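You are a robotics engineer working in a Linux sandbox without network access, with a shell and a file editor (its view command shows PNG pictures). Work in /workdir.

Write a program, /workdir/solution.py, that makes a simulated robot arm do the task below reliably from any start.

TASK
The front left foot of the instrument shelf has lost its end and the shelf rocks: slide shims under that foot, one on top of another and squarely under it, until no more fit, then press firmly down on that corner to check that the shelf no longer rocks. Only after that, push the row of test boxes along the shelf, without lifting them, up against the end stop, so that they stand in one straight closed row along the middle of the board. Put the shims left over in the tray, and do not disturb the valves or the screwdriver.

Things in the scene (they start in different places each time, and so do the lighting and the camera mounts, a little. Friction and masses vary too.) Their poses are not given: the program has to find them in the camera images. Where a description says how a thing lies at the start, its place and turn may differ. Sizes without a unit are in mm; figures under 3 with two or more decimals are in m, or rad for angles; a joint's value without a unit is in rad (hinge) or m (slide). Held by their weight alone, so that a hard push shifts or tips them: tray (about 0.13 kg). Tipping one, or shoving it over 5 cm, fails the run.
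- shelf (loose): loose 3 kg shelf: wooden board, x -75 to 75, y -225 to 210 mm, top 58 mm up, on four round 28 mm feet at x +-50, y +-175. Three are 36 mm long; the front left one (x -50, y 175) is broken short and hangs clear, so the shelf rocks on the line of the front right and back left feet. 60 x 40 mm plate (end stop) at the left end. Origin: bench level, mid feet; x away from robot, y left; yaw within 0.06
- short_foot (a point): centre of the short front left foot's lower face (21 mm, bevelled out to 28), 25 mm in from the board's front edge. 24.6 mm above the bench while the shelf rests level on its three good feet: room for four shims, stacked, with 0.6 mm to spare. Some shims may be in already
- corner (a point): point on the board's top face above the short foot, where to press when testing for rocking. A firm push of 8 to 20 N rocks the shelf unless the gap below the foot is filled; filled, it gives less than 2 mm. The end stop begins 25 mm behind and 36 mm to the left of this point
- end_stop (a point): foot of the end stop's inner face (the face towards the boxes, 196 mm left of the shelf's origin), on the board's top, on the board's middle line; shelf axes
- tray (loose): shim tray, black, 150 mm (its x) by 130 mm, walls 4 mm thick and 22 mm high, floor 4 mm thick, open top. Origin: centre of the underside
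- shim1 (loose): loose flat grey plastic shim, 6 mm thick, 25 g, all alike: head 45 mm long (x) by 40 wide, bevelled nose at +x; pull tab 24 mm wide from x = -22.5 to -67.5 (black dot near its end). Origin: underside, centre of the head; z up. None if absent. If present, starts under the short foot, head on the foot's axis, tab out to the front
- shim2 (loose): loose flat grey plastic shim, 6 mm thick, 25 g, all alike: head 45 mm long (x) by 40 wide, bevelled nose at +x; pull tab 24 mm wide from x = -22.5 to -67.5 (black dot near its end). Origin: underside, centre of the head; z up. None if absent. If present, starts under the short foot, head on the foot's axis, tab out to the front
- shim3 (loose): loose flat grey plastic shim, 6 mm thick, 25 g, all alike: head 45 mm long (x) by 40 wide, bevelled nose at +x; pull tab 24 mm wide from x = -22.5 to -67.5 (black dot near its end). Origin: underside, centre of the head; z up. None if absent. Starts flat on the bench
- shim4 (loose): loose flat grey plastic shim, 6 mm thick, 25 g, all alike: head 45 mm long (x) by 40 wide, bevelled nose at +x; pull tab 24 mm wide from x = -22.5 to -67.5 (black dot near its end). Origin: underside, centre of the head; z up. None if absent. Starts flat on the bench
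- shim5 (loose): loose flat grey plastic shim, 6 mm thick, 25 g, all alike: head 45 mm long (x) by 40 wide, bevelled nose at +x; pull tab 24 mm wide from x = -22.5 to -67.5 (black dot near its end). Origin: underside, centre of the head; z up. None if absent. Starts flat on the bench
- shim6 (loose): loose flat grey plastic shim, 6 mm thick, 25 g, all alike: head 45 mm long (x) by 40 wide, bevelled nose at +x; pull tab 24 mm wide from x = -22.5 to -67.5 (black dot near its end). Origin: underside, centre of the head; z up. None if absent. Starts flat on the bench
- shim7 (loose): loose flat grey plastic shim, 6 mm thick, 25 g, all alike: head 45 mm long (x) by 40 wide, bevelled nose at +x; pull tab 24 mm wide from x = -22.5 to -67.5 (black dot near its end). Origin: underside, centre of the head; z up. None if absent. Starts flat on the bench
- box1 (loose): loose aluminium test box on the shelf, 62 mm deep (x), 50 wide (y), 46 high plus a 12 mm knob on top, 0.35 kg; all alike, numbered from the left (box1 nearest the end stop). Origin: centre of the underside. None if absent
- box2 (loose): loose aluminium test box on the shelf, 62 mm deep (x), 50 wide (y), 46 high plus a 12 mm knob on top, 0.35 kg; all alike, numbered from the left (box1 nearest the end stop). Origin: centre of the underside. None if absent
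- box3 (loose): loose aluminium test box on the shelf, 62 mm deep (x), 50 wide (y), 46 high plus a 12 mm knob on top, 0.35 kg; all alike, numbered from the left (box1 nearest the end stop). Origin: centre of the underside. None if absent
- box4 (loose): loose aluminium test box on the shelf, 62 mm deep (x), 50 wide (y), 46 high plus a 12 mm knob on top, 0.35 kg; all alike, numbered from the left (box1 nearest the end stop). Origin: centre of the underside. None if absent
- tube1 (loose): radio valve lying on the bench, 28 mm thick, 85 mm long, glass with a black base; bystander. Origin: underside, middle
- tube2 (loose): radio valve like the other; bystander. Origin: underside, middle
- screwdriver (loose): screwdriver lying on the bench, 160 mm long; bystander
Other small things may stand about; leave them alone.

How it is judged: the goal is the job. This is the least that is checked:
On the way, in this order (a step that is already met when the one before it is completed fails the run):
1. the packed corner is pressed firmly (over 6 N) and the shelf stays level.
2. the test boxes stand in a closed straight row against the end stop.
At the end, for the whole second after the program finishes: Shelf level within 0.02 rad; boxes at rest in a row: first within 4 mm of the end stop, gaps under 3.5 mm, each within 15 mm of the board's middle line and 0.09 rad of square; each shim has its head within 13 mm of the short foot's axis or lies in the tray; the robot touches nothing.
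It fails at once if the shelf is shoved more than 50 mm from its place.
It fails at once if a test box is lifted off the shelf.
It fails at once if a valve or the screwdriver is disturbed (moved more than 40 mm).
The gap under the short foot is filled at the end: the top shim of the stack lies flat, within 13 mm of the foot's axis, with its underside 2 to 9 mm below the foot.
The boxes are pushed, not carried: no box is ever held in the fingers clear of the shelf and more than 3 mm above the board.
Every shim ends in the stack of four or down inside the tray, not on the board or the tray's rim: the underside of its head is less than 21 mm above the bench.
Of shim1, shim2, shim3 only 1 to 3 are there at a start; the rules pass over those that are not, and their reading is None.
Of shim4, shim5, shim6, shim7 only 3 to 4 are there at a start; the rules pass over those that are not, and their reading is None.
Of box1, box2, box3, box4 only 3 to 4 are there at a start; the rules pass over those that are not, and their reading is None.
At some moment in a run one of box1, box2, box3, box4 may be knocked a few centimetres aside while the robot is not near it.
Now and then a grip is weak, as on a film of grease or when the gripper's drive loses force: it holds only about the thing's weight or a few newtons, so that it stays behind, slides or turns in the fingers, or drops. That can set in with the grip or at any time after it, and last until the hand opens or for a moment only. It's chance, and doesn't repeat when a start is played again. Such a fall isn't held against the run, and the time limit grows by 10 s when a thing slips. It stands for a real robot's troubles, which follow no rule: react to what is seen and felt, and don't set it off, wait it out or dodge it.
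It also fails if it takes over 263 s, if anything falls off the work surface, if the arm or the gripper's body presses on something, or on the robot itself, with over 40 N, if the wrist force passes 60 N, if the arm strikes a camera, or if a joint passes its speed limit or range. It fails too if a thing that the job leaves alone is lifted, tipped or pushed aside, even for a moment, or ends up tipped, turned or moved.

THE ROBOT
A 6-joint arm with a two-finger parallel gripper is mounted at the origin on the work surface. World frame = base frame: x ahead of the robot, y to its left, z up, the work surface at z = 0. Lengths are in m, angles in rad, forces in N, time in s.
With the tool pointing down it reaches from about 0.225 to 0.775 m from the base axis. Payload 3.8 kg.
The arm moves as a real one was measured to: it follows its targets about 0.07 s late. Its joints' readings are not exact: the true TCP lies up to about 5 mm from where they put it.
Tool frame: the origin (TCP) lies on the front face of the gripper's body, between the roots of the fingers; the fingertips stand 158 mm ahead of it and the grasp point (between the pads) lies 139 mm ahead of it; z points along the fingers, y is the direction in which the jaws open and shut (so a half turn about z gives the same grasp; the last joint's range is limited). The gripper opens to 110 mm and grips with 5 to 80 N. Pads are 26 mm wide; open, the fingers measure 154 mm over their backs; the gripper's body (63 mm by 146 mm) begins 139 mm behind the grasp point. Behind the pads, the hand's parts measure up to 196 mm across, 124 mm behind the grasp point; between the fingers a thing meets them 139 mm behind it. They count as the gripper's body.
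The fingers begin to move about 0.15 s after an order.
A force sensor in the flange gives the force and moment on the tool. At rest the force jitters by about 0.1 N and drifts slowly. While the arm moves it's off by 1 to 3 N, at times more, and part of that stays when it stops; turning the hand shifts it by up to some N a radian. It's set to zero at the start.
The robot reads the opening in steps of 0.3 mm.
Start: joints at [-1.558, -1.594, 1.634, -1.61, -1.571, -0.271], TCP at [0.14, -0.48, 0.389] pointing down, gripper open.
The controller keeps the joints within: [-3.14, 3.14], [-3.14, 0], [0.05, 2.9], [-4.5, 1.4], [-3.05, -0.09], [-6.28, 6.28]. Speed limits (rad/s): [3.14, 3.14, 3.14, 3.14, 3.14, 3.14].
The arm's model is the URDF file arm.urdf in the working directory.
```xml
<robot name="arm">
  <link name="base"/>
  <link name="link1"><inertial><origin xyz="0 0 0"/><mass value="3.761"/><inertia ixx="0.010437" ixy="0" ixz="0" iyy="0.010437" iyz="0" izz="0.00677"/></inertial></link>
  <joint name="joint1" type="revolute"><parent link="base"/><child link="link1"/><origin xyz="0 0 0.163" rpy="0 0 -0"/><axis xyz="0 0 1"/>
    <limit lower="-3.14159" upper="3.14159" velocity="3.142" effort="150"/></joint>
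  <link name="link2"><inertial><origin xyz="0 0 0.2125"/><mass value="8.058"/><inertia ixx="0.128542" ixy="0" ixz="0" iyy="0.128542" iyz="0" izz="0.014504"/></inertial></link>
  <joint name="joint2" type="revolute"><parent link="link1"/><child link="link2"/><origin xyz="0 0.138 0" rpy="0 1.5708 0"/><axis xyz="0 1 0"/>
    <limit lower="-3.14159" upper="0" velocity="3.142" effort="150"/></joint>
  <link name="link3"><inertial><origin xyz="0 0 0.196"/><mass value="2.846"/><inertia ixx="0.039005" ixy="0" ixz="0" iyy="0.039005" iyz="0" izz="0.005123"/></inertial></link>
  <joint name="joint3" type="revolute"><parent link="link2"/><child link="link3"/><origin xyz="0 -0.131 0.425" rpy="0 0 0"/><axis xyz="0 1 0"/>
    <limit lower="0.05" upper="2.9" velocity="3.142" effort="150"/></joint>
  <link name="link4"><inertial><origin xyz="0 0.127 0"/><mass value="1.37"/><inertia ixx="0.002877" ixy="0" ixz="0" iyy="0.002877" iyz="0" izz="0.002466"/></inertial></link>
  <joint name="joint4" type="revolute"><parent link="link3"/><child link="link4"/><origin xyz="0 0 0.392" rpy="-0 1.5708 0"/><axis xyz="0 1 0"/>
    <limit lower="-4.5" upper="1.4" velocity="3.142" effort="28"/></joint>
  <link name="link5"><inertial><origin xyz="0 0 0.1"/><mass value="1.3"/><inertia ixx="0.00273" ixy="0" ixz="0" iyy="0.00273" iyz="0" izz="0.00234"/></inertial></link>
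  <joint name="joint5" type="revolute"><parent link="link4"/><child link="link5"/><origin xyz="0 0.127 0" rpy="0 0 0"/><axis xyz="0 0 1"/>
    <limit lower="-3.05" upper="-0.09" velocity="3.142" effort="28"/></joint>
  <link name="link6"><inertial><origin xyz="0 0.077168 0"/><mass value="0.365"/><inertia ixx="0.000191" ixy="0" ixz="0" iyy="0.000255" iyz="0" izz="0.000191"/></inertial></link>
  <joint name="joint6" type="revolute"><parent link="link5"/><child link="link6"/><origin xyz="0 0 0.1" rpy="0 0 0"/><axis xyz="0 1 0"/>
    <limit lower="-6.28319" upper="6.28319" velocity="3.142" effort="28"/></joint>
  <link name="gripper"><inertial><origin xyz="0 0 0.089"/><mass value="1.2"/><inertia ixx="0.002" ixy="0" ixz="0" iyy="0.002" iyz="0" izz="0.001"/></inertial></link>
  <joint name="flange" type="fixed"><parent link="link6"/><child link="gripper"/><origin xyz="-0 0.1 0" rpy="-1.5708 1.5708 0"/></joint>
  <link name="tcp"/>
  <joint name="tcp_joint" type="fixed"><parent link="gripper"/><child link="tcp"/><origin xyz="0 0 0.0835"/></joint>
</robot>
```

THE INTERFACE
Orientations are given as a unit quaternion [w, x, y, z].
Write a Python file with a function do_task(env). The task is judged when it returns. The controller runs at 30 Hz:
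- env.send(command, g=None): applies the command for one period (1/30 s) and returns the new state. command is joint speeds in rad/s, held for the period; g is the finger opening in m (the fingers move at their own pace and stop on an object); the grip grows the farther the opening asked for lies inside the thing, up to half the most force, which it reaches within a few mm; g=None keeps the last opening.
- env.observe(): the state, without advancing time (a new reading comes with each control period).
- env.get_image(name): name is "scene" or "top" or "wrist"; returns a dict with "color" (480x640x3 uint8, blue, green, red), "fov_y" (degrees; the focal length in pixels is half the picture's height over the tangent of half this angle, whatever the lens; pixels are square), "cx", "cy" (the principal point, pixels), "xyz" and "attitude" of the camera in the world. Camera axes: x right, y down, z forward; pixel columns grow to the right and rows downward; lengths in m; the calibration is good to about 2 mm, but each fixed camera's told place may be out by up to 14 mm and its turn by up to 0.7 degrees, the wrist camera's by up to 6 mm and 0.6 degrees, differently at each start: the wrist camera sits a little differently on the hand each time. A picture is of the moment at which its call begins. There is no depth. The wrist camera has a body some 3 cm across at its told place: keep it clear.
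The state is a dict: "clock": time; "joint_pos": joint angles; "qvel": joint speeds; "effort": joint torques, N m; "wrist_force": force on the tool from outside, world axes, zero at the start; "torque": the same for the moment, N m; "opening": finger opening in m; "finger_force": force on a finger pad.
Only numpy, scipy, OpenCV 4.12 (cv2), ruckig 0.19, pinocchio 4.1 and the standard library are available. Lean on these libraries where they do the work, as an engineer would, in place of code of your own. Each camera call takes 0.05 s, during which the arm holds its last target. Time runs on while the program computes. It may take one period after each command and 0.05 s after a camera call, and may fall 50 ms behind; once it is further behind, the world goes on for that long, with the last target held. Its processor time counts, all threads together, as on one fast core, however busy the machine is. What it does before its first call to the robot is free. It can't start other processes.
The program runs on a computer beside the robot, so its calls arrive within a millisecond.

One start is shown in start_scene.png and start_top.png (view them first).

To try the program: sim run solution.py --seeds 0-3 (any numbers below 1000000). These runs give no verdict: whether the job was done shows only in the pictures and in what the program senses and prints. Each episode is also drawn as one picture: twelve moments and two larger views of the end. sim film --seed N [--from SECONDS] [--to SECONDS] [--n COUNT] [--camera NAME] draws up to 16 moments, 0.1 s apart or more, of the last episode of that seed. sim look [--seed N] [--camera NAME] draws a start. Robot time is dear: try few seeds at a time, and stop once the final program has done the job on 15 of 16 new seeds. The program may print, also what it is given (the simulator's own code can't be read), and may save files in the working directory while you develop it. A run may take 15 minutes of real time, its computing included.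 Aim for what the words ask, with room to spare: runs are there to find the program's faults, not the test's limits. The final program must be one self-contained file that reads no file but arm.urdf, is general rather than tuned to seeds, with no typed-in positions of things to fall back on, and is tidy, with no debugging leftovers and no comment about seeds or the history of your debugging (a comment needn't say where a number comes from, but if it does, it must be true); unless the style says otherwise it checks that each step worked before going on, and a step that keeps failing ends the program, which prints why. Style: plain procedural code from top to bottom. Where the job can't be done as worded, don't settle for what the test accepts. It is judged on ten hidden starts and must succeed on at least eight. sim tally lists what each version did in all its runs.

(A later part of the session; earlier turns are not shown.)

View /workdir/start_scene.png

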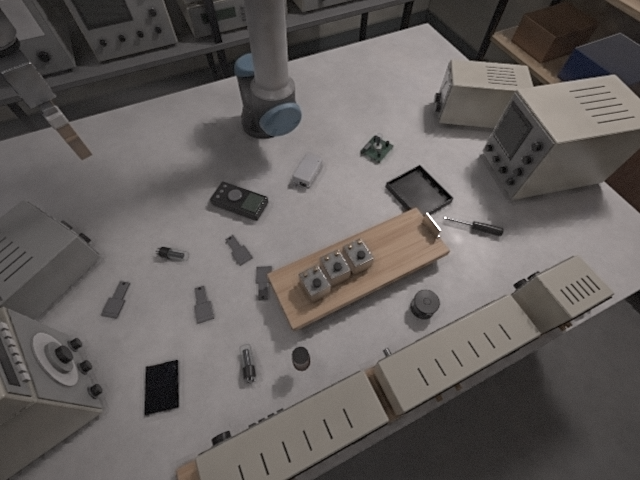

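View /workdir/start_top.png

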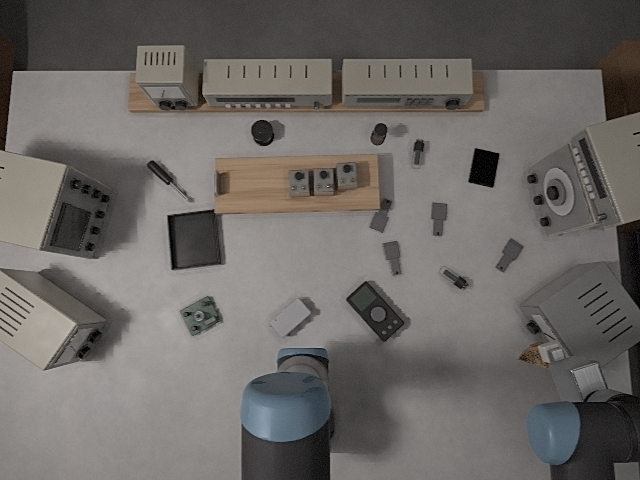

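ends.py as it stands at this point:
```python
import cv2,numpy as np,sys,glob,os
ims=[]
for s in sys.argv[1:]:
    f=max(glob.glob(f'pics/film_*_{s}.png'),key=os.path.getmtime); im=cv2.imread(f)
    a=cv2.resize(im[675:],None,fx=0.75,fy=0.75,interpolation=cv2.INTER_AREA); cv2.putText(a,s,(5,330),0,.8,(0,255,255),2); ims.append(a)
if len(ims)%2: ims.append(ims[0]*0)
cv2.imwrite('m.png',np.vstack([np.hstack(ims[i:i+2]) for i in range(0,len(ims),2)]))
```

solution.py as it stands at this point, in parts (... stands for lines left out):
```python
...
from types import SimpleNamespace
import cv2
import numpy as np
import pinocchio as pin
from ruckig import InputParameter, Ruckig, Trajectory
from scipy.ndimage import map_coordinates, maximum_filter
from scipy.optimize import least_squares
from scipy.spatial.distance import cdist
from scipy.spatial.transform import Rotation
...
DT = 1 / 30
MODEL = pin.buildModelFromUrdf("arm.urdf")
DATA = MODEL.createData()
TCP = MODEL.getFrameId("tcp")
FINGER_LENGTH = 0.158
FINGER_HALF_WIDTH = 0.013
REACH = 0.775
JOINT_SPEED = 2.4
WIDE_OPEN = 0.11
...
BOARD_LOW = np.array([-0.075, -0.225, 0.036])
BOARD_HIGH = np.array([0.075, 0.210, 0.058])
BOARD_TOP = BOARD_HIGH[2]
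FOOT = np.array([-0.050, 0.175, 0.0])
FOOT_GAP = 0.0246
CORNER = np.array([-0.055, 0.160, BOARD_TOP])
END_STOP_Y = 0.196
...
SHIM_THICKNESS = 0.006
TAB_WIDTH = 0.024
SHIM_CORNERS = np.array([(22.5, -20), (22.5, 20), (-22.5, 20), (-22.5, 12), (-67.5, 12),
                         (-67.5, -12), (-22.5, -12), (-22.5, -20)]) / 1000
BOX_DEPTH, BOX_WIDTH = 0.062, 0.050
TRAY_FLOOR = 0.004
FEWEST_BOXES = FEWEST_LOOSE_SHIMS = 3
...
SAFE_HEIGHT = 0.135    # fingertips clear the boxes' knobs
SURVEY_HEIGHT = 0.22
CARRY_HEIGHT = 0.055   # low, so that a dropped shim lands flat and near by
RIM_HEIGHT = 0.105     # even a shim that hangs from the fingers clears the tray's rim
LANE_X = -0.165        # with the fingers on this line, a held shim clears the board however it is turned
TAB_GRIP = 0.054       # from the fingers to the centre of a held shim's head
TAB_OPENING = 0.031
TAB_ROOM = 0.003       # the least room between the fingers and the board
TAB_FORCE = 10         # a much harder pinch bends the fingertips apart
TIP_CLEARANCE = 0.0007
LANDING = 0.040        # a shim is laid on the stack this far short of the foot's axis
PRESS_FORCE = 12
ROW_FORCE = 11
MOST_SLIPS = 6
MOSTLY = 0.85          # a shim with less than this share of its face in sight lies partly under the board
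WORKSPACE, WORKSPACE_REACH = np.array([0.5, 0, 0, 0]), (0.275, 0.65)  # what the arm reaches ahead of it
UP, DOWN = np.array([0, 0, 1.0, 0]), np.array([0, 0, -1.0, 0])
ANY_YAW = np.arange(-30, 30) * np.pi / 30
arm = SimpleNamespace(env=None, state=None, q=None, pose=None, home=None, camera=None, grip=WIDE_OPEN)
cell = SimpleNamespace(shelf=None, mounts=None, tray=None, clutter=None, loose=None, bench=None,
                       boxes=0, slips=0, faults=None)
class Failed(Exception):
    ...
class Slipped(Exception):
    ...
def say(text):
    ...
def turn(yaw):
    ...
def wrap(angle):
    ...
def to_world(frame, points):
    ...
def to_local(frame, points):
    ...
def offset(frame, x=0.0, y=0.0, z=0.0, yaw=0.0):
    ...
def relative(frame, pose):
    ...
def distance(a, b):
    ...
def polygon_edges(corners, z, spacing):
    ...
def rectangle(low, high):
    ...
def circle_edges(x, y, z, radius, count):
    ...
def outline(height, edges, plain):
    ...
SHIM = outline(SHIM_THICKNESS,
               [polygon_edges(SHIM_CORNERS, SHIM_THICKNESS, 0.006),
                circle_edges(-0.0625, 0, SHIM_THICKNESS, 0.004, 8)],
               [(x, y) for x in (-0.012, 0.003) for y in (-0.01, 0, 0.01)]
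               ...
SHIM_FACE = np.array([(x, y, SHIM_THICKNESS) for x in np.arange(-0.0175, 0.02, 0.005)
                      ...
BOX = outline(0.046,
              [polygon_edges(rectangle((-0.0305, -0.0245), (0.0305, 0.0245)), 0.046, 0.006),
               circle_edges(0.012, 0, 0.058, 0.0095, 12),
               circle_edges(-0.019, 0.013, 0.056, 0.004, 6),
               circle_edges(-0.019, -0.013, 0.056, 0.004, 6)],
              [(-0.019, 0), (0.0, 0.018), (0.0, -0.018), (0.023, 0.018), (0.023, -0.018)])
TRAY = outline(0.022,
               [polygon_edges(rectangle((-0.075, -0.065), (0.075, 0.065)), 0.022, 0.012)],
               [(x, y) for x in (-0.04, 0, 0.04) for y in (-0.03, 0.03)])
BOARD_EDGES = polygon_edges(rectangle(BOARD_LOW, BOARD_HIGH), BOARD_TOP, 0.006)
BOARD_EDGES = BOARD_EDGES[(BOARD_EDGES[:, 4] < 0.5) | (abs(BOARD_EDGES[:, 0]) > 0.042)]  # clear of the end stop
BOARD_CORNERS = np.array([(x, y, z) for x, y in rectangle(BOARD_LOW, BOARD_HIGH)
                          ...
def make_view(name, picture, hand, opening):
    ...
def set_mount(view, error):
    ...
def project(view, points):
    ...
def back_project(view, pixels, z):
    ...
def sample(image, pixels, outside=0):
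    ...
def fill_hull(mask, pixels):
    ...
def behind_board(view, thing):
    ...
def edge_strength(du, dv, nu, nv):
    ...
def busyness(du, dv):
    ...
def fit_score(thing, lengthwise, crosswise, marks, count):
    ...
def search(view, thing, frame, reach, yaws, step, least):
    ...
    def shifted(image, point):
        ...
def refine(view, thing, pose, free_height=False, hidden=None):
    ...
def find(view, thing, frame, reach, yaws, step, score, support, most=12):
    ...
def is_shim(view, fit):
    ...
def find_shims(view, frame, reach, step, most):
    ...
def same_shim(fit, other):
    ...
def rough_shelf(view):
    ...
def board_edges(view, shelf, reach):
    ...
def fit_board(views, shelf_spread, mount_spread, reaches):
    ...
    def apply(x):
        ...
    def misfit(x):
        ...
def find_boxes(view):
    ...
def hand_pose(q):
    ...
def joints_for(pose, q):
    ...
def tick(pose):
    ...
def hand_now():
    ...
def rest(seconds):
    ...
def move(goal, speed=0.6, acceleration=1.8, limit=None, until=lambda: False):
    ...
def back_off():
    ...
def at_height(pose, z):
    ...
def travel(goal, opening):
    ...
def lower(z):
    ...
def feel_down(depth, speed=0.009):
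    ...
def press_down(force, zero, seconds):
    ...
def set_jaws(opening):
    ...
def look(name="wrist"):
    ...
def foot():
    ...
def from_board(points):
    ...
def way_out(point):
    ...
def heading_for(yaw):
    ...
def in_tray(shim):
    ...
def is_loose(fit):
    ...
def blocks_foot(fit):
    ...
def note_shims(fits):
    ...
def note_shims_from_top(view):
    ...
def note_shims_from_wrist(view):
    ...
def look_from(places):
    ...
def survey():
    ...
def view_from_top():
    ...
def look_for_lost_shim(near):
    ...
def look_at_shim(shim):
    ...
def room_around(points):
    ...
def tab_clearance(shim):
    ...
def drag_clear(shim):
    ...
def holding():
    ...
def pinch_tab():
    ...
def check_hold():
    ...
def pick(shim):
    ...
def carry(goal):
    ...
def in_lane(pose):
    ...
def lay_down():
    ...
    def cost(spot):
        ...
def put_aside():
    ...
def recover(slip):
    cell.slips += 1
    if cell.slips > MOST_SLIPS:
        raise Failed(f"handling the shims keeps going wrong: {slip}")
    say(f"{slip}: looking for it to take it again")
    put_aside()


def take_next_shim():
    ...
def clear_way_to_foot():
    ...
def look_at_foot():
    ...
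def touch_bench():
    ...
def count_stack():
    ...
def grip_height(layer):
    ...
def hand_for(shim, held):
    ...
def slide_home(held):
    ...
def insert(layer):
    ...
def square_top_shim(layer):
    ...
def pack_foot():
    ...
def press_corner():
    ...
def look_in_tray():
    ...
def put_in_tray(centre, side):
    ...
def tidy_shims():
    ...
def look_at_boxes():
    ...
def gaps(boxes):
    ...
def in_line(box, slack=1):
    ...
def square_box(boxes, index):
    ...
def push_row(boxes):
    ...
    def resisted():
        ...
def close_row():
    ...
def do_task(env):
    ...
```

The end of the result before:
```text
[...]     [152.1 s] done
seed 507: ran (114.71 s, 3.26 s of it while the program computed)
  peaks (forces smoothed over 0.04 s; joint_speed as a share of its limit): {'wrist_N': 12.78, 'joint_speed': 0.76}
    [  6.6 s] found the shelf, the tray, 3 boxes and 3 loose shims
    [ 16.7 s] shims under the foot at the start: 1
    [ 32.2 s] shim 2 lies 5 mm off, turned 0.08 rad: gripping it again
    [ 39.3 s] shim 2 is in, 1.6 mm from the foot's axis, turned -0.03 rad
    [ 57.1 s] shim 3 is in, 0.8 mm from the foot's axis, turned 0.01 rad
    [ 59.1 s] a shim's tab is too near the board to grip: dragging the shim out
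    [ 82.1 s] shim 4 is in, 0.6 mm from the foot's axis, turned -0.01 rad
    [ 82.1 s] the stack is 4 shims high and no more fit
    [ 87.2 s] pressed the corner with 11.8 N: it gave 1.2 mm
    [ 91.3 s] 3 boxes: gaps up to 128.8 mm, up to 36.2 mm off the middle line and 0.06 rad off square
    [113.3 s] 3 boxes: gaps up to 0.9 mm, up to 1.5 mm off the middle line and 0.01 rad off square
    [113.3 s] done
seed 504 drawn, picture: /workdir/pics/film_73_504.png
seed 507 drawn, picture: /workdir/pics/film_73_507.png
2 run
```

```bash
cd /workdir && cat a_head.py b_vision.py c_motion.py d_steps.py | cmp - solution.py && sim tally | tail -3; sim run solution.py --seeds 600-605 2>&1 | tee g1.txt | grep -v "is in, \|no more fit\|printed\|drawn" | cut -c1-160
```

```text
version 18, solution.py: 10 runs, on seeds 500-509; peak wrist force 14 N, highest fall 1 mm, largest shift of a thing to be left alone 0 mm
version 19, sv.py: 2 runs, on seeds 504,507; peak wrist force 6 N, highest fall 0 mm, largest shift of a thing to be left alone 0 mm
version 20, solution.py as it stands: 2 runs, on seeds 504,507; peak wrist force 13 N, highest fall 0 mm, largest shift of a thing to be left alone 0 mm
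seed 600: ran (124.57 s, 3.57 s of it while the program computed)
  peaks (forces smoothed over 0.04 s; joint_speed as a share of its limit): {'wrist_N': 12.46, 'joint_speed': 0.76}
    [  6.6 s] found the shelf, the tray, 4 boxes and 4 loose shims
    [ 16.4 s] shims under the foot at the start: 2
    [ 55.4 s] pressed the corner with 11.8 N: it gave 1.2 mm
    [ 73.3 s] a spare shim is in the tray
    [ 90.3 s] a spare shim is in the tray
    [ 94.8 s] 4 boxes: gaps up to 129.6 mm, up to 25.3 mm off the middle line and 0.06 rad off square
    [123.1 s] 4 boxes: gaps up to 1.2 mm, up to 1.2 mm off the middle line and 0.02 rad off square
    [123.1 s] done
seed 601: ran (122.27 s, 3.6 s of it while the program computed)
  peaks (forces smoothed over 0.04 s; joint_speed as a share of its limit): {'wrist_N': 12.85, 'joint_speed': 0.76}
    [  6.5 s] found the shelf, the tray, 3 boxes and 4 loose shims
    [ 16.6 s] shims under the foot at the start: 1
    [ 72.4 s] pressed the corner with 11.6 N: it gave 1.3 mm
    [ 92.2 s] a spare shim is in the tray
    [ 96.9 s] 3 boxes: gaps up to 126.9 mm, up to 20.4 mm off the middle line and 0.10 rad off square
    [120.8 s] 3 boxes: gaps up to 0.6 mm, up to 0.7 mm off the middle line and 0.01 rad off square
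    [120.8 s] done
seed 602: ran (141.31 s, 3.86 s of it while the program computed)
  peaks (forces smoothed over 0.04 s; joint_speed as a share of its limit): {'wrist_N': 12.15, 'joint_speed': 0.76}
    [  6.8 s] found the shelf, the tray, 3 boxes and 5 loose shims
    [ 16.8 s] shims under the foot at the start: 2
    [ 58.3 s] pressed the corner with 11.4 N: it gave 1.2 mm
    [ 75.6 s] a spare shim is in the tray
    [ 94.3 s] a spare shim is in the tray
    [112.0 s] a spare shim is in the tray
    [117.0 s] 3 boxes: gaps up to 190.5 mm, up to 8.8 mm off the middle line and 0.07 rad off square
    [139.9 s] 3 boxes: gaps up to 0.3 mm, up to 0.5 mm off the middle line and 0.01 rad off square
    [139.9 s] done
seed 603: ran (147.39 s, 3.67 s of it while the program computed)
  peaks (forces smoothed over 0.04 s; joint_speed as a share of its limit): {'wrist_N': 13.23, 'joint_speed': 0.76}
    [  6.7 s] found the shelf, the tray, 3 boxes and 5 loose shims
    [ 17.2 s] shims under the foot at the start: 1
    [ 72.9 s] pressed the corner with 11.6 N: it gave 1.2 mm
    [ 93.0 s] a spare shim is in the tray
    [ 94.8 s] a shim's tab is too near the board to grip: dragging the shim out
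    [118.2 s] a spare shim is in the tray
    [123.0 s] 3 boxes: gaps up to 191.5 mm, up to 9.0 mm off the middle line and 0.07 rad off square
    [145.9 s] 3 boxes: gaps up to 0.6 mm, up to 0.8 mm off the middle line and 0.01 rad off square
    [145.9 s] done
seed 604: ran (143.38 s, 3.48 s of it while the program computed)
  peaks (forces smoothed over 0.04 s; joint_speed as a share of its limit): {'wrist_N': 12.21, 'joint_speed': 0.76}
    [  6.8 s] found the shelf, the tray, 3 boxes and 4 loose shims
    [ 17.0 s] shims under the foot at the start: 0
    [ 50.0 s] shim 2 lies 11 mm off, turned 0.15 rad: gripping it again
    [ 55.2 s] shim 2 lies 6 mm off, turned -0.10 rad: gripping it again
    [ 78.3 s] shim 3 lies 9 mm off, turned -0.16 rad: gripping it again
    [103.1 s] shim 4 lies 4 mm off, turned 0.07 rad: gripping it again
    [114.1 s] pressed the corner with 11.6 N: it gave 1.2 mm
    [118.9 s] 3 boxes: gaps up to 100.6 mm, up to 62.3 mm off the middle line and 0.11 rad off square
    [141.9 s] 3 boxes: gaps up to 1.6 mm, up to 1.5 mm off the middle line and 0.01 rad off square
    [141.9 s] done
seed 605: ran (138.51 s, 3.82 s of it while the program computed)
  peaks (forces smoothed over 0.04 s; joint_speed as a share of its limit): {'wrist_N': 12.9, 'joint_speed': 0.76}
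    [  6.7 s] found the shelf, the tray, 3 boxes and 5 loose shims
    [ 16.8 s] shims under the foot at the start: 2
    [ 56.1 s] pressed the corner with 11.6 N: it gave 1.3 mm
    [ 73.6 s] a spare shim is in the tray
    [ 91.8 s] a spare shim is in the tray
    [109.0 s] a spare shim is in the tray
    [113.8 s] 3 boxes: gaps up to 123.4 mm, up to 8.9 mm off the middle line and 0.09 rad off square
    [137.1 s] 3 boxes: gaps up to 1.3 mm, up to 0.5 mm off the middle line and 0.01 rad off square
    [137.1 s] done
6 run
```

```bash
cd /workdir && grep -A16 "seed 604: ran" g1.txt | grep shim; sim film --seed 604 --from 44 --to 110 --n 16 --camera wrist
```

```bash
cd /workdir && sim run solution.py --seeds 606-610 2>&1 | tee g2.txt | grep -v "is in, \|no more fit\|printed\|drawn" | cut -c1-160
```

```text
    [  6.8 s] found the shelf, the tray, 3 boxes and 4 loose shims
    [ 17.0 s] shims under the foot at the start: 0
    [ 32.7 s] shim 1 is in, 1.4 mm from the foot's axis, turned -0.00 rad
    [ 50.0 s] shim 2 lies 11 mm off, turned 0.15 rad: gripping it again
    [ 55.2 s] shim 2 lies 6 mm off, turned -0.10 rad: gripping it again
    [ 62.4 s] shim 2 is in, 0.9 mm from the foot's axis, turned 0.01 rad
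    [ 78.3 s] shim 3 lies 9 mm off, turned -0.16 rad: gripping it again
    [ 85.4 s] shim 3 is in, 2.1 mm from the foot's axis, turned 0.04 rad
    [103.1 s] shim 4 lies 4 mm off, turned 0.07 rad: gripping it again
    [109.0 s] shim 4 is in, 4.9 mm from the foot's axis, turned -0.08 rad
    [109.0 s] the stack is 4 shims high and no more fit
picture: /workdir/pics/part_8_604.png
```

```text
seed 606: ran (148.55 s, 3.82 s of it while the program computed)
  peaks (forces smoothed over 0.04 s; joint_speed as a share of its limit): {'wrist_N': 11.96, 'joint_speed': 0.76}
    [  6.7 s] found the shelf, the tray, 4 boxes and 6 loose shims
    [ 16.8 s] shims under the foot at the start: 2
    [ 57.5 s] pressed the corner with 11.6 N: it gave 1.2 mm
    [ 76.8 s] a spare shim is in the tray
    [ 95.0 s] a spare shim is in the tray
    [114.0 s] a spare shim is in the tray
    [116.5 s] a close look shows no shim at x 0.55, y -0.16
    [121.2 s] 4 boxes: gaps up to 120.4 mm, up to 9.9 mm off the middle line and 0.06 rad off square
    [147.1 s] 4 boxes: gaps up to 1.6 mm, up to 0.8 mm off the middle line and 0.01 rad off square
    [147.1 s] done
seed 607: ran (143.45 s, 3.72 s of it while the program computed)
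  peaks (forces smoothed over 0.04 s; joint_speed as a share of its limit): {'wrist_N': 13.18, 'joint_speed': 0.76}
    [  6.5 s] found the shelf, the tray, 3 boxes and 5 loose shims
    [ 17.3 s] shims under the foot at the start: 0
    [ 94.6 s] pressed the corner with 11.8 N: it gave 1.2 mm
    [114.5 s] a spare shim is in the tray
    [119.1 s] 3 boxes: gaps up to 131.5 mm, up to 8.0 mm off the middle line and 0.05 rad off square
    [142.0 s] 3 boxes: gaps up to 0.9 mm, up to 1.7 mm off the middle line and 0.01 rad off square
    [142.0 s] done
seed 608: ran (129.87 s, 3.72 s of it while the program computed)
  peaks (forces smoothed over 0.04 s; joint_speed as a share of its limit): {'wrist_N': 12.54, 'joint_speed': 0.76}
    [  6.5 s] found the shelf, the tray, 4 boxes and 4 loose shims
    [ 16.7 s] shims under the foot at the start: 2
    [ 30.1 s] shim 3 lies 5 mm off, turned 0.09 rad: gripping it again
    [ 60.0 s] pressed the corner with 11.5 N: it gave 1.2 mm
    [ 79.1 s] a spare shim is in the tray
    [ 97.7 s] a spare shim is in the tray
    [102.4 s] 4 boxes: gaps up to 127.9 mm, up to 4.9 mm off the middle line and 0.06 rad off square
    [128.4 s] 4 boxes: gaps up to 1.3 mm, up to 1.5 mm off the middle line and 0.03 rad off square
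    [128.4 s] done
seed 609: ran (118.74 s, 3.54 s of it while the program computed)
  peaks (forces smoothed over 0.04 s; joint_speed as a share of its limit): {'wrist_N': 12.11, 'joint_speed': 0.76}
    [  6.6 s] found the shelf, the tray, 3 boxes and 4 loose shims
    [ 16.5 s] shims under the foot at the start: 1
    [ 72.1 s] pressed the corner with 11.4 N: it gave 1.3 mm
    [ 90.6 s] a spare shim is in the tray
    [ 95.1 s] 3 boxes: gaps up to 205.0 mm, up to 42.5 mm off the middle line and 0.11 rad off square
    [117.3 s] 3 boxes: gaps up to 1.8 mm, up to 1.4 mm off the middle line and 0.02 rad off square
    [117.3 s] done
seed 610: ran (124.67 s, 3.8 s of it while the program computed)
  peaks (forces smoothed over 0.04 s; joint_speed as a share of its limit): {'wrist_N': 13.09, 'joint_speed': 0.76}
    [  6.6 s] found the shelf, the tray, 3 boxes and 4 loose shims
    [ 16.5 s] shims under the foot at the start: 2
    [ 53.5 s] pressed the corner with 11.7 N: it gave 1.3 mm
    [ 72.3 s] a spare shim is in the tray
    [ 74.2 s] a shim's tab is too near the board to grip: dragging the shim out
    [ 95.4 s] a spare shim is in the tray
    [100.1 s] 3 boxes: gaps up to 127.0 mm, up to 8.6 mm off the middle line and 0.07 rad off square
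    [123.2 s] 3 boxes: gaps up to 0.8 mm, up to 1.2 mm off the middle line and 0.02 rad off square
    [123.2 s] done
5 run
```

View /workdir/pics/part_8_604.png

```bash
cd /workdir && sim run solution.py --seeds 611-615 2>&1 | tee g3.txt | grep -v "is in, \|no more fit\|printed\|drawn" | cut -c1-160
```

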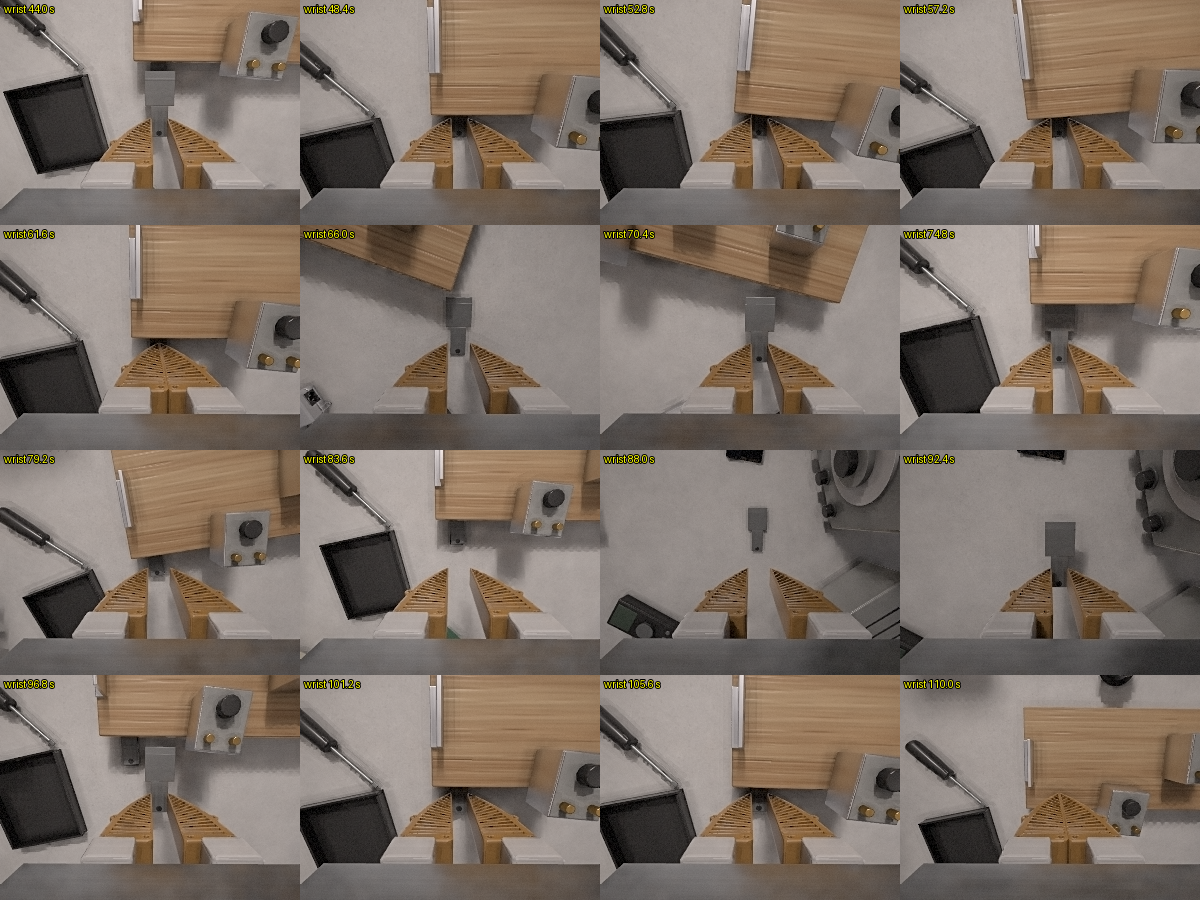

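```text
seed 611: ran (110.22 s, 3.46 s of it while the program computed)
  peaks (forces smoothed over 0.04 s; joint_speed as a share of its limit): {'wrist_N': 13.1, 'joint_speed': 0.76}
    [  6.8 s] found the shelf, the tray, 4 boxes and 3 loose shims
    [ 17.2 s] shims under the foot at the start: 1
    [ 77.0 s] pressed the corner with 11.3 N: it gave 1.3 mm
    [ 81.8 s] 4 boxes: gaps up to 126.2 mm, up to 12.0 mm off the middle line and 0.08 rad off square
    [108.8 s] 4 boxes: gaps up to 1.4 mm, up to 1.2 mm off the middle line and 0.02 rad off square
    [108.8 s] done
seed 612: ran (127.37 s, 3.91 s of it while the program computed)
  peaks (forces smoothed over 0.04 s; joint_speed as a share of its limit): {'wrist_N': 13.07, 'joint_speed': 0.76}
    [  6.5 s] found the shelf, the tray, 3 boxes and 4 loose shims
    [ 16.5 s] shims under the foot at the start: 2
    [ 58.7 s] pressed the corner with 11.8 N: it gave 1.3 mm
    [ 77.5 s] a spare shim is in the tray
    [ 96.8 s] a spare shim is in the tray
    [101.5 s] 3 boxes: gaps up to 128.8 mm, up to 19.5 mm off the middle line and 0.06 rad off square
    [125.9 s] 3 boxes: gaps up to 1.2 mm, up to 2.0 mm off the middle line and 0.02 rad off square
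    [125.9 s] done
seed 613: ran (123.92 s, 3.6 s of it while the program computed)
  peaks (forces smoothed over 0.04 s; joint_speed as a share of its limit): {'wrist_N': 13.09, 'joint_speed': 0.76}
    [  6.6 s] found the shelf, the tray, 4 boxes and 4 loose shims
    [ 16.6 s] shims under the foot at the start: 1
    [ 72.8 s] pressed the corner with 11.7 N: it gave 1.4 mm
    [ 91.9 s] a spare shim is in the tray
    [ 96.5 s] 4 boxes: gaps up to 124.0 mm, up to 9.5 mm off the middle line and 0.06 rad off square
    [122.5 s] 4 boxes: gaps up to 0.5 mm, up to 1.9 mm off the middle line and 0.01 rad off square
    [122.5 s] done
seed 614: ran (129.38 s, 3.65 s of it while the program computed)
  peaks (forces smoothed over 0.04 s; joint_speed as a share of its limit): {'wrist_N': 13.73, 'joint_speed': 0.77}
    [  6.5 s] found the shelf, the tray, 3 boxes and 4 loose shims
    [ 16.9 s] shims under the foot at the start: 1
    [ 30.3 s] shim 2 lies 7 mm off, turned 0.09 rad: gripping it again
    [ 78.4 s] pressed the corner with 11.9 N: it gave 1.3 mm
    [ 98.2 s] a spare shim is in the tray
    [102.7 s] 3 boxes: gaps up to 112.8 mm, up to 16.0 mm off the middle line and 0.09 rad off square
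    [127.9 s] 3 boxes: gaps up to 0.8 mm, up to 1.1 mm off the middle line and 0.02 rad off square
    [127.9 s] done
seed 615: ran (119.71 s, 3.67 s of it while the program computed)
  peaks (forces smoothed over 0.04 s; joint_speed as a share of its limit): {'wrist_N': 13.06, 'joint_speed': 0.76}
    [  6.5 s] found the shelf, the tray, 3 boxes and 4 loose shims
    [ 16.6 s] shims under the foot at the start: 2
    [ 53.2 s] pressed the corner with 11.8 N: it gave 1.3 mm
    [ 73.0 s] a spare shim is in the tray
    [ 92.2 s] a spare shim is in the tray
    [ 96.6 s] 3 boxes: gaps up to 115.9 mm, up to 17.0 mm off the middle line and 0.15 rad off square
    [118.3 s] 3 boxes: gaps up to 1.1 mm, up to 1.6 mm off the middle line and 0.02 rad off square
    [118.3 s] done
5 run
```

```bash
cd /workdir && python3 ends.py 600 601 602 603 604 605 606 607 && cp m.png m1.png && python3 ends.py 608 609 610 611 612 613 614 615 && cp m.png m2.png && python3 - <<'E'
import cv2,glob,os,numpy as np,re
t=[]
for s in range(600,616):
    im=cv2.imread(max(glob.glob(f'pics/film_*_{s}.png'),key=os.path.getmtime))[675:]
    a=cv2.resize(im[190:265,125:215],None,fx=2.5,fy=2.5,interpolation=cv2.INTER_CUBIC); a=cv2.convertScaleAbs(a,alpha=1.4); cv2.putText(a,str(s),(3,180),0,.6,(0,0,255),2); t.append(a)
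cv2.imwrite('m3.png',np.vstack([np.hstack(t[:8]),np.hstack(t[8:])]))
txt=''.join(open(f'g{i}.txt').read() for i in (1,2,3))
e=[float(x) for x in re.findall(r'is in, ([\d.]+) mm',txt)]; print(len(e),max(e),np.median(e), txt.count('gripping it again'), txt.count('] done'), txt.count('looking for it'))
E
sim tally | tail -9; python3 -m pyflakes solution.py 2>&1 | head; grep -n -i "seed\|debug\|pickle\|open(" solution.py; wc -l solution.py
```

View /workdir/m1.png

View /workdir/m2.png

View /workdir/m3.png

```text
42 4.9 1.25 6 16 0
version 12, solution.py: 16 runs, on seeds 200-215; peak wrist force 14 N, highest fall 15 mm, largest shift of a thing to be left alone 2 mm
version 13, sv.py: 1 runs, on seeds 214; peak wrist force 3 N, highest fall 0 mm, largest shift of a thing to be left alone 0 mm
version 14, solution.py: 8 runs, on seeds 214,300-306; peak wrist force 14 N, highest fall 0 mm, largest shift of a thing to be left alone 0 mm
version 15, sv.py: 1 runs, on seeds 301; peak wrist force 3 N, highest fall 0 mm, largest shift of a thing to be left alone 0 mm
version 16, solution.py: 5 runs, on seeds 304,400-403; peak wrist force 14 N, highest fall 0 mm, largest shift of a thing to be left alone 0 mm
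version 17, sv.py: 1 runs, on seeds 402; peak wrist force 3 N, highest fall 0 mm, largest shift of a thing to be left alone 0 mm
version 18, solution.py: 10 runs, on seeds 500-509; peak wrist force 14 N, highest fall 1 mm, largest shift of a thing to be left alone 0 mm
version 19, sv.py: 2 runs, on seeds 504,507; peak wrist force 6 N, highest fall 0 mm, largest shift of a thing to be left alone 0 mm
version 20, solution.py as it stands: 18 runs, on seeds 504,507,600-615; peak wrist force 14 N, highest fall 0 mm, largest shift of a thing to be left alone 0 mm
1191 solution.py
```

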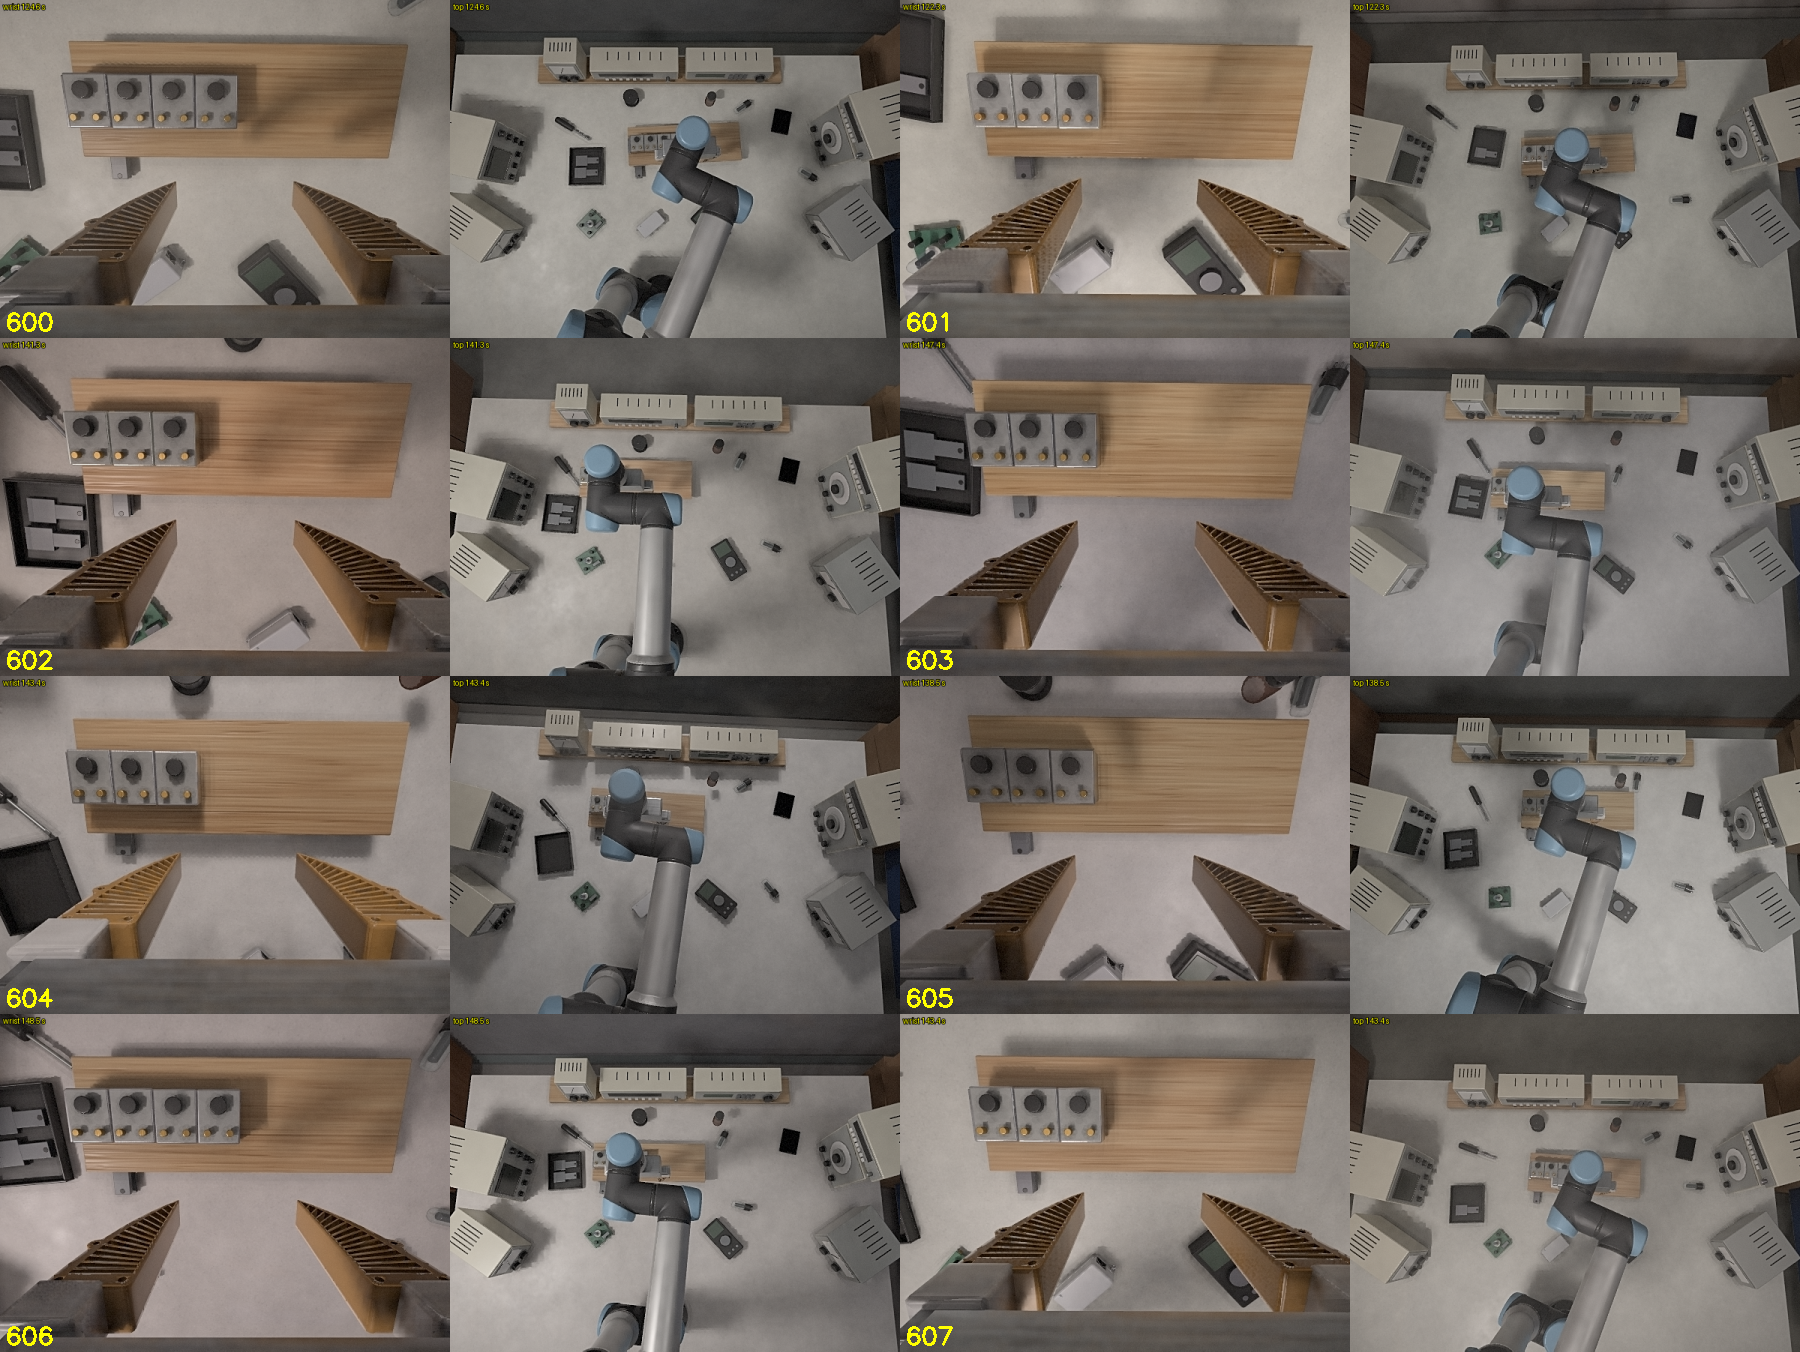

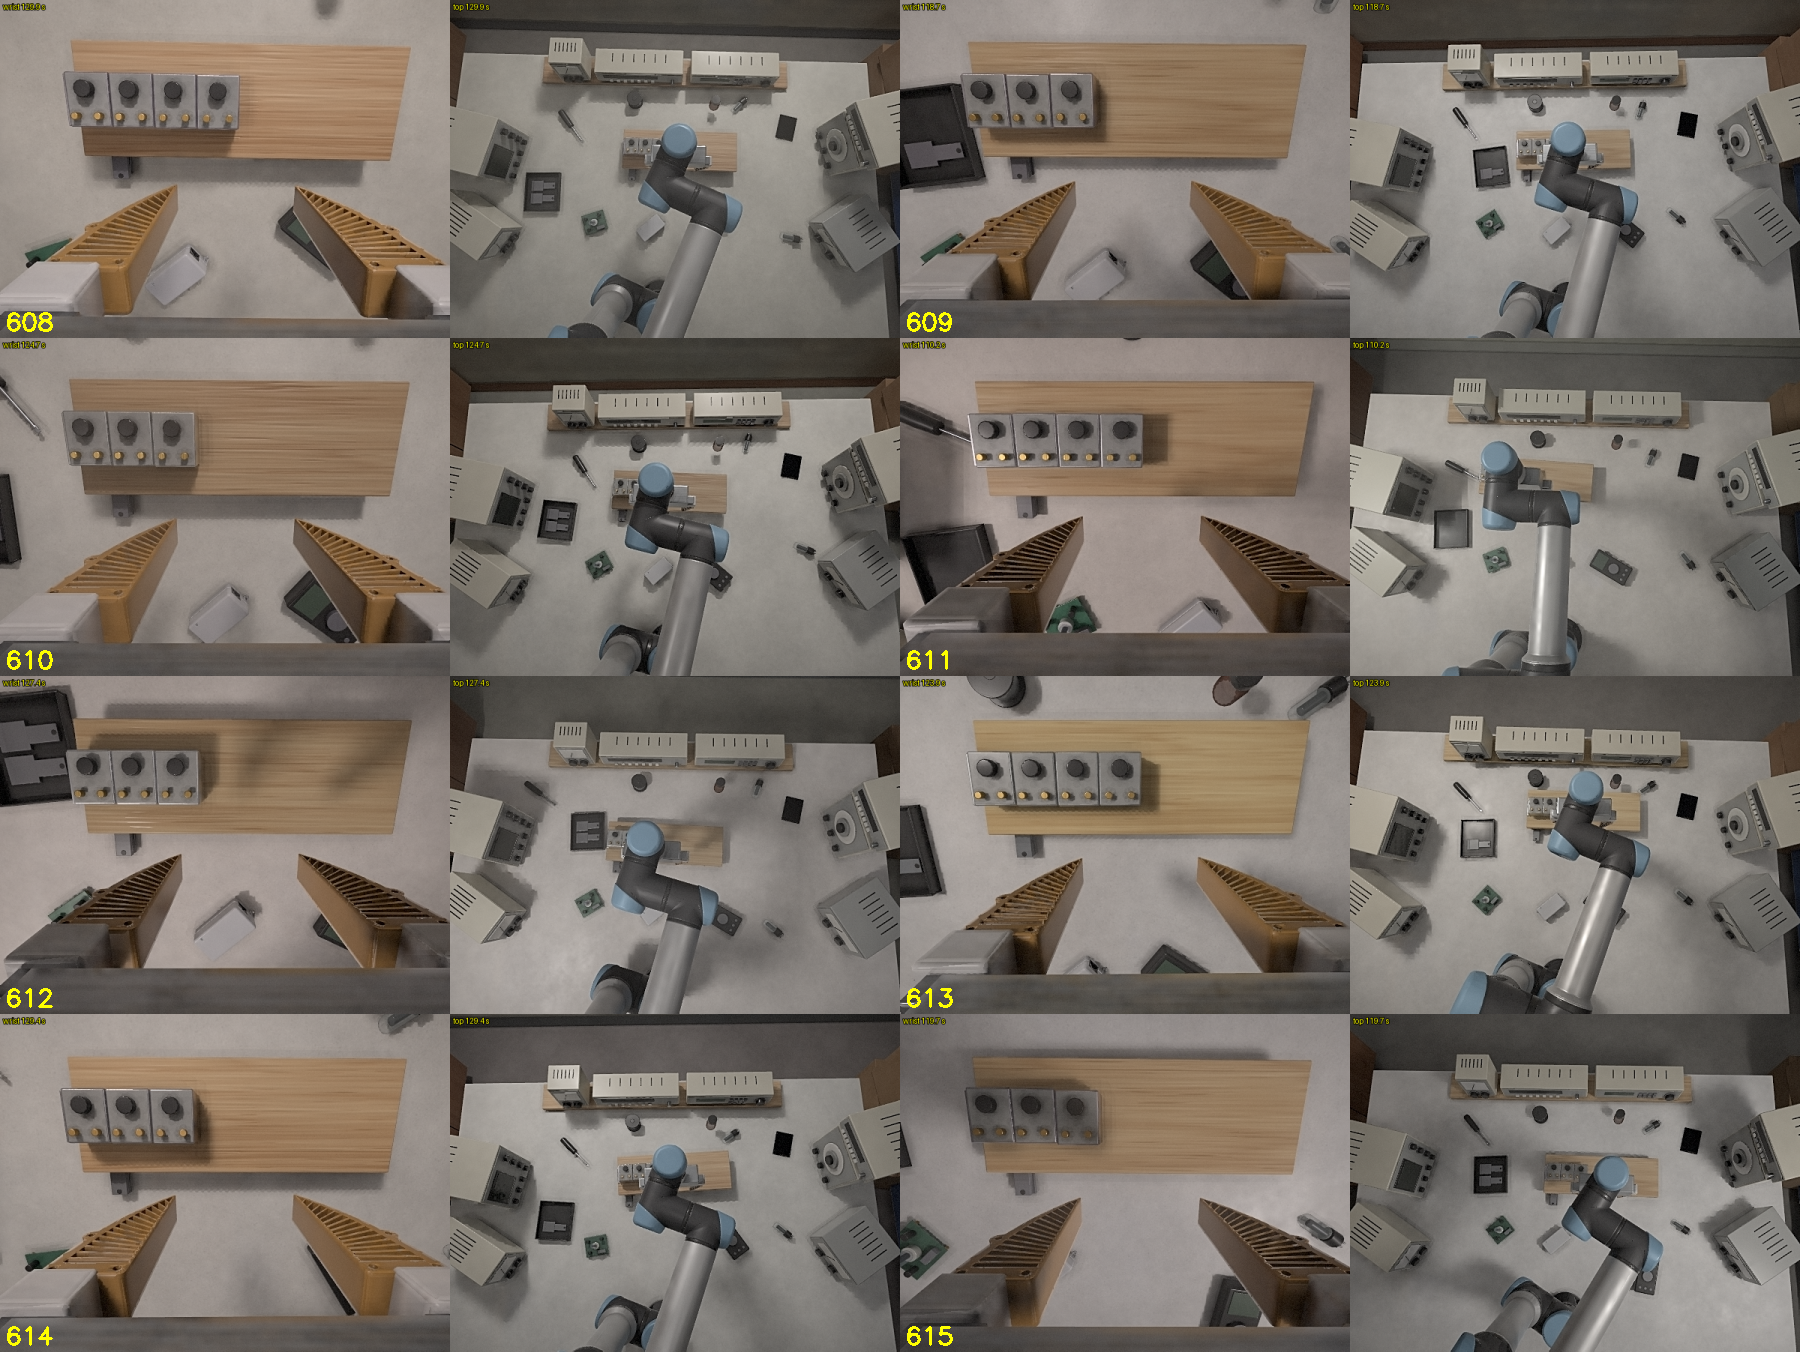

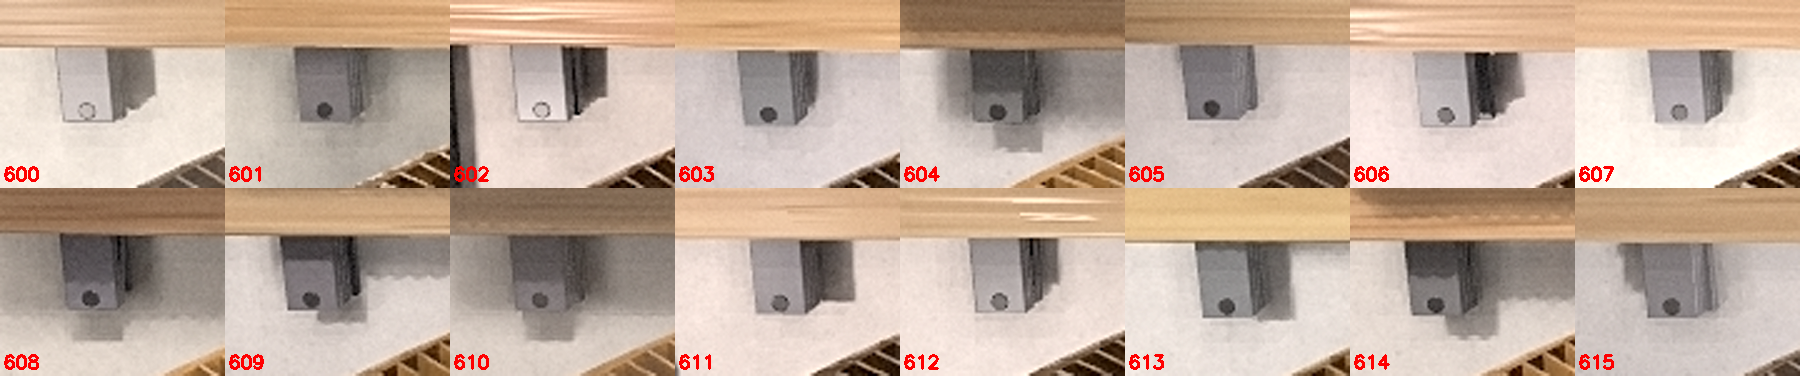

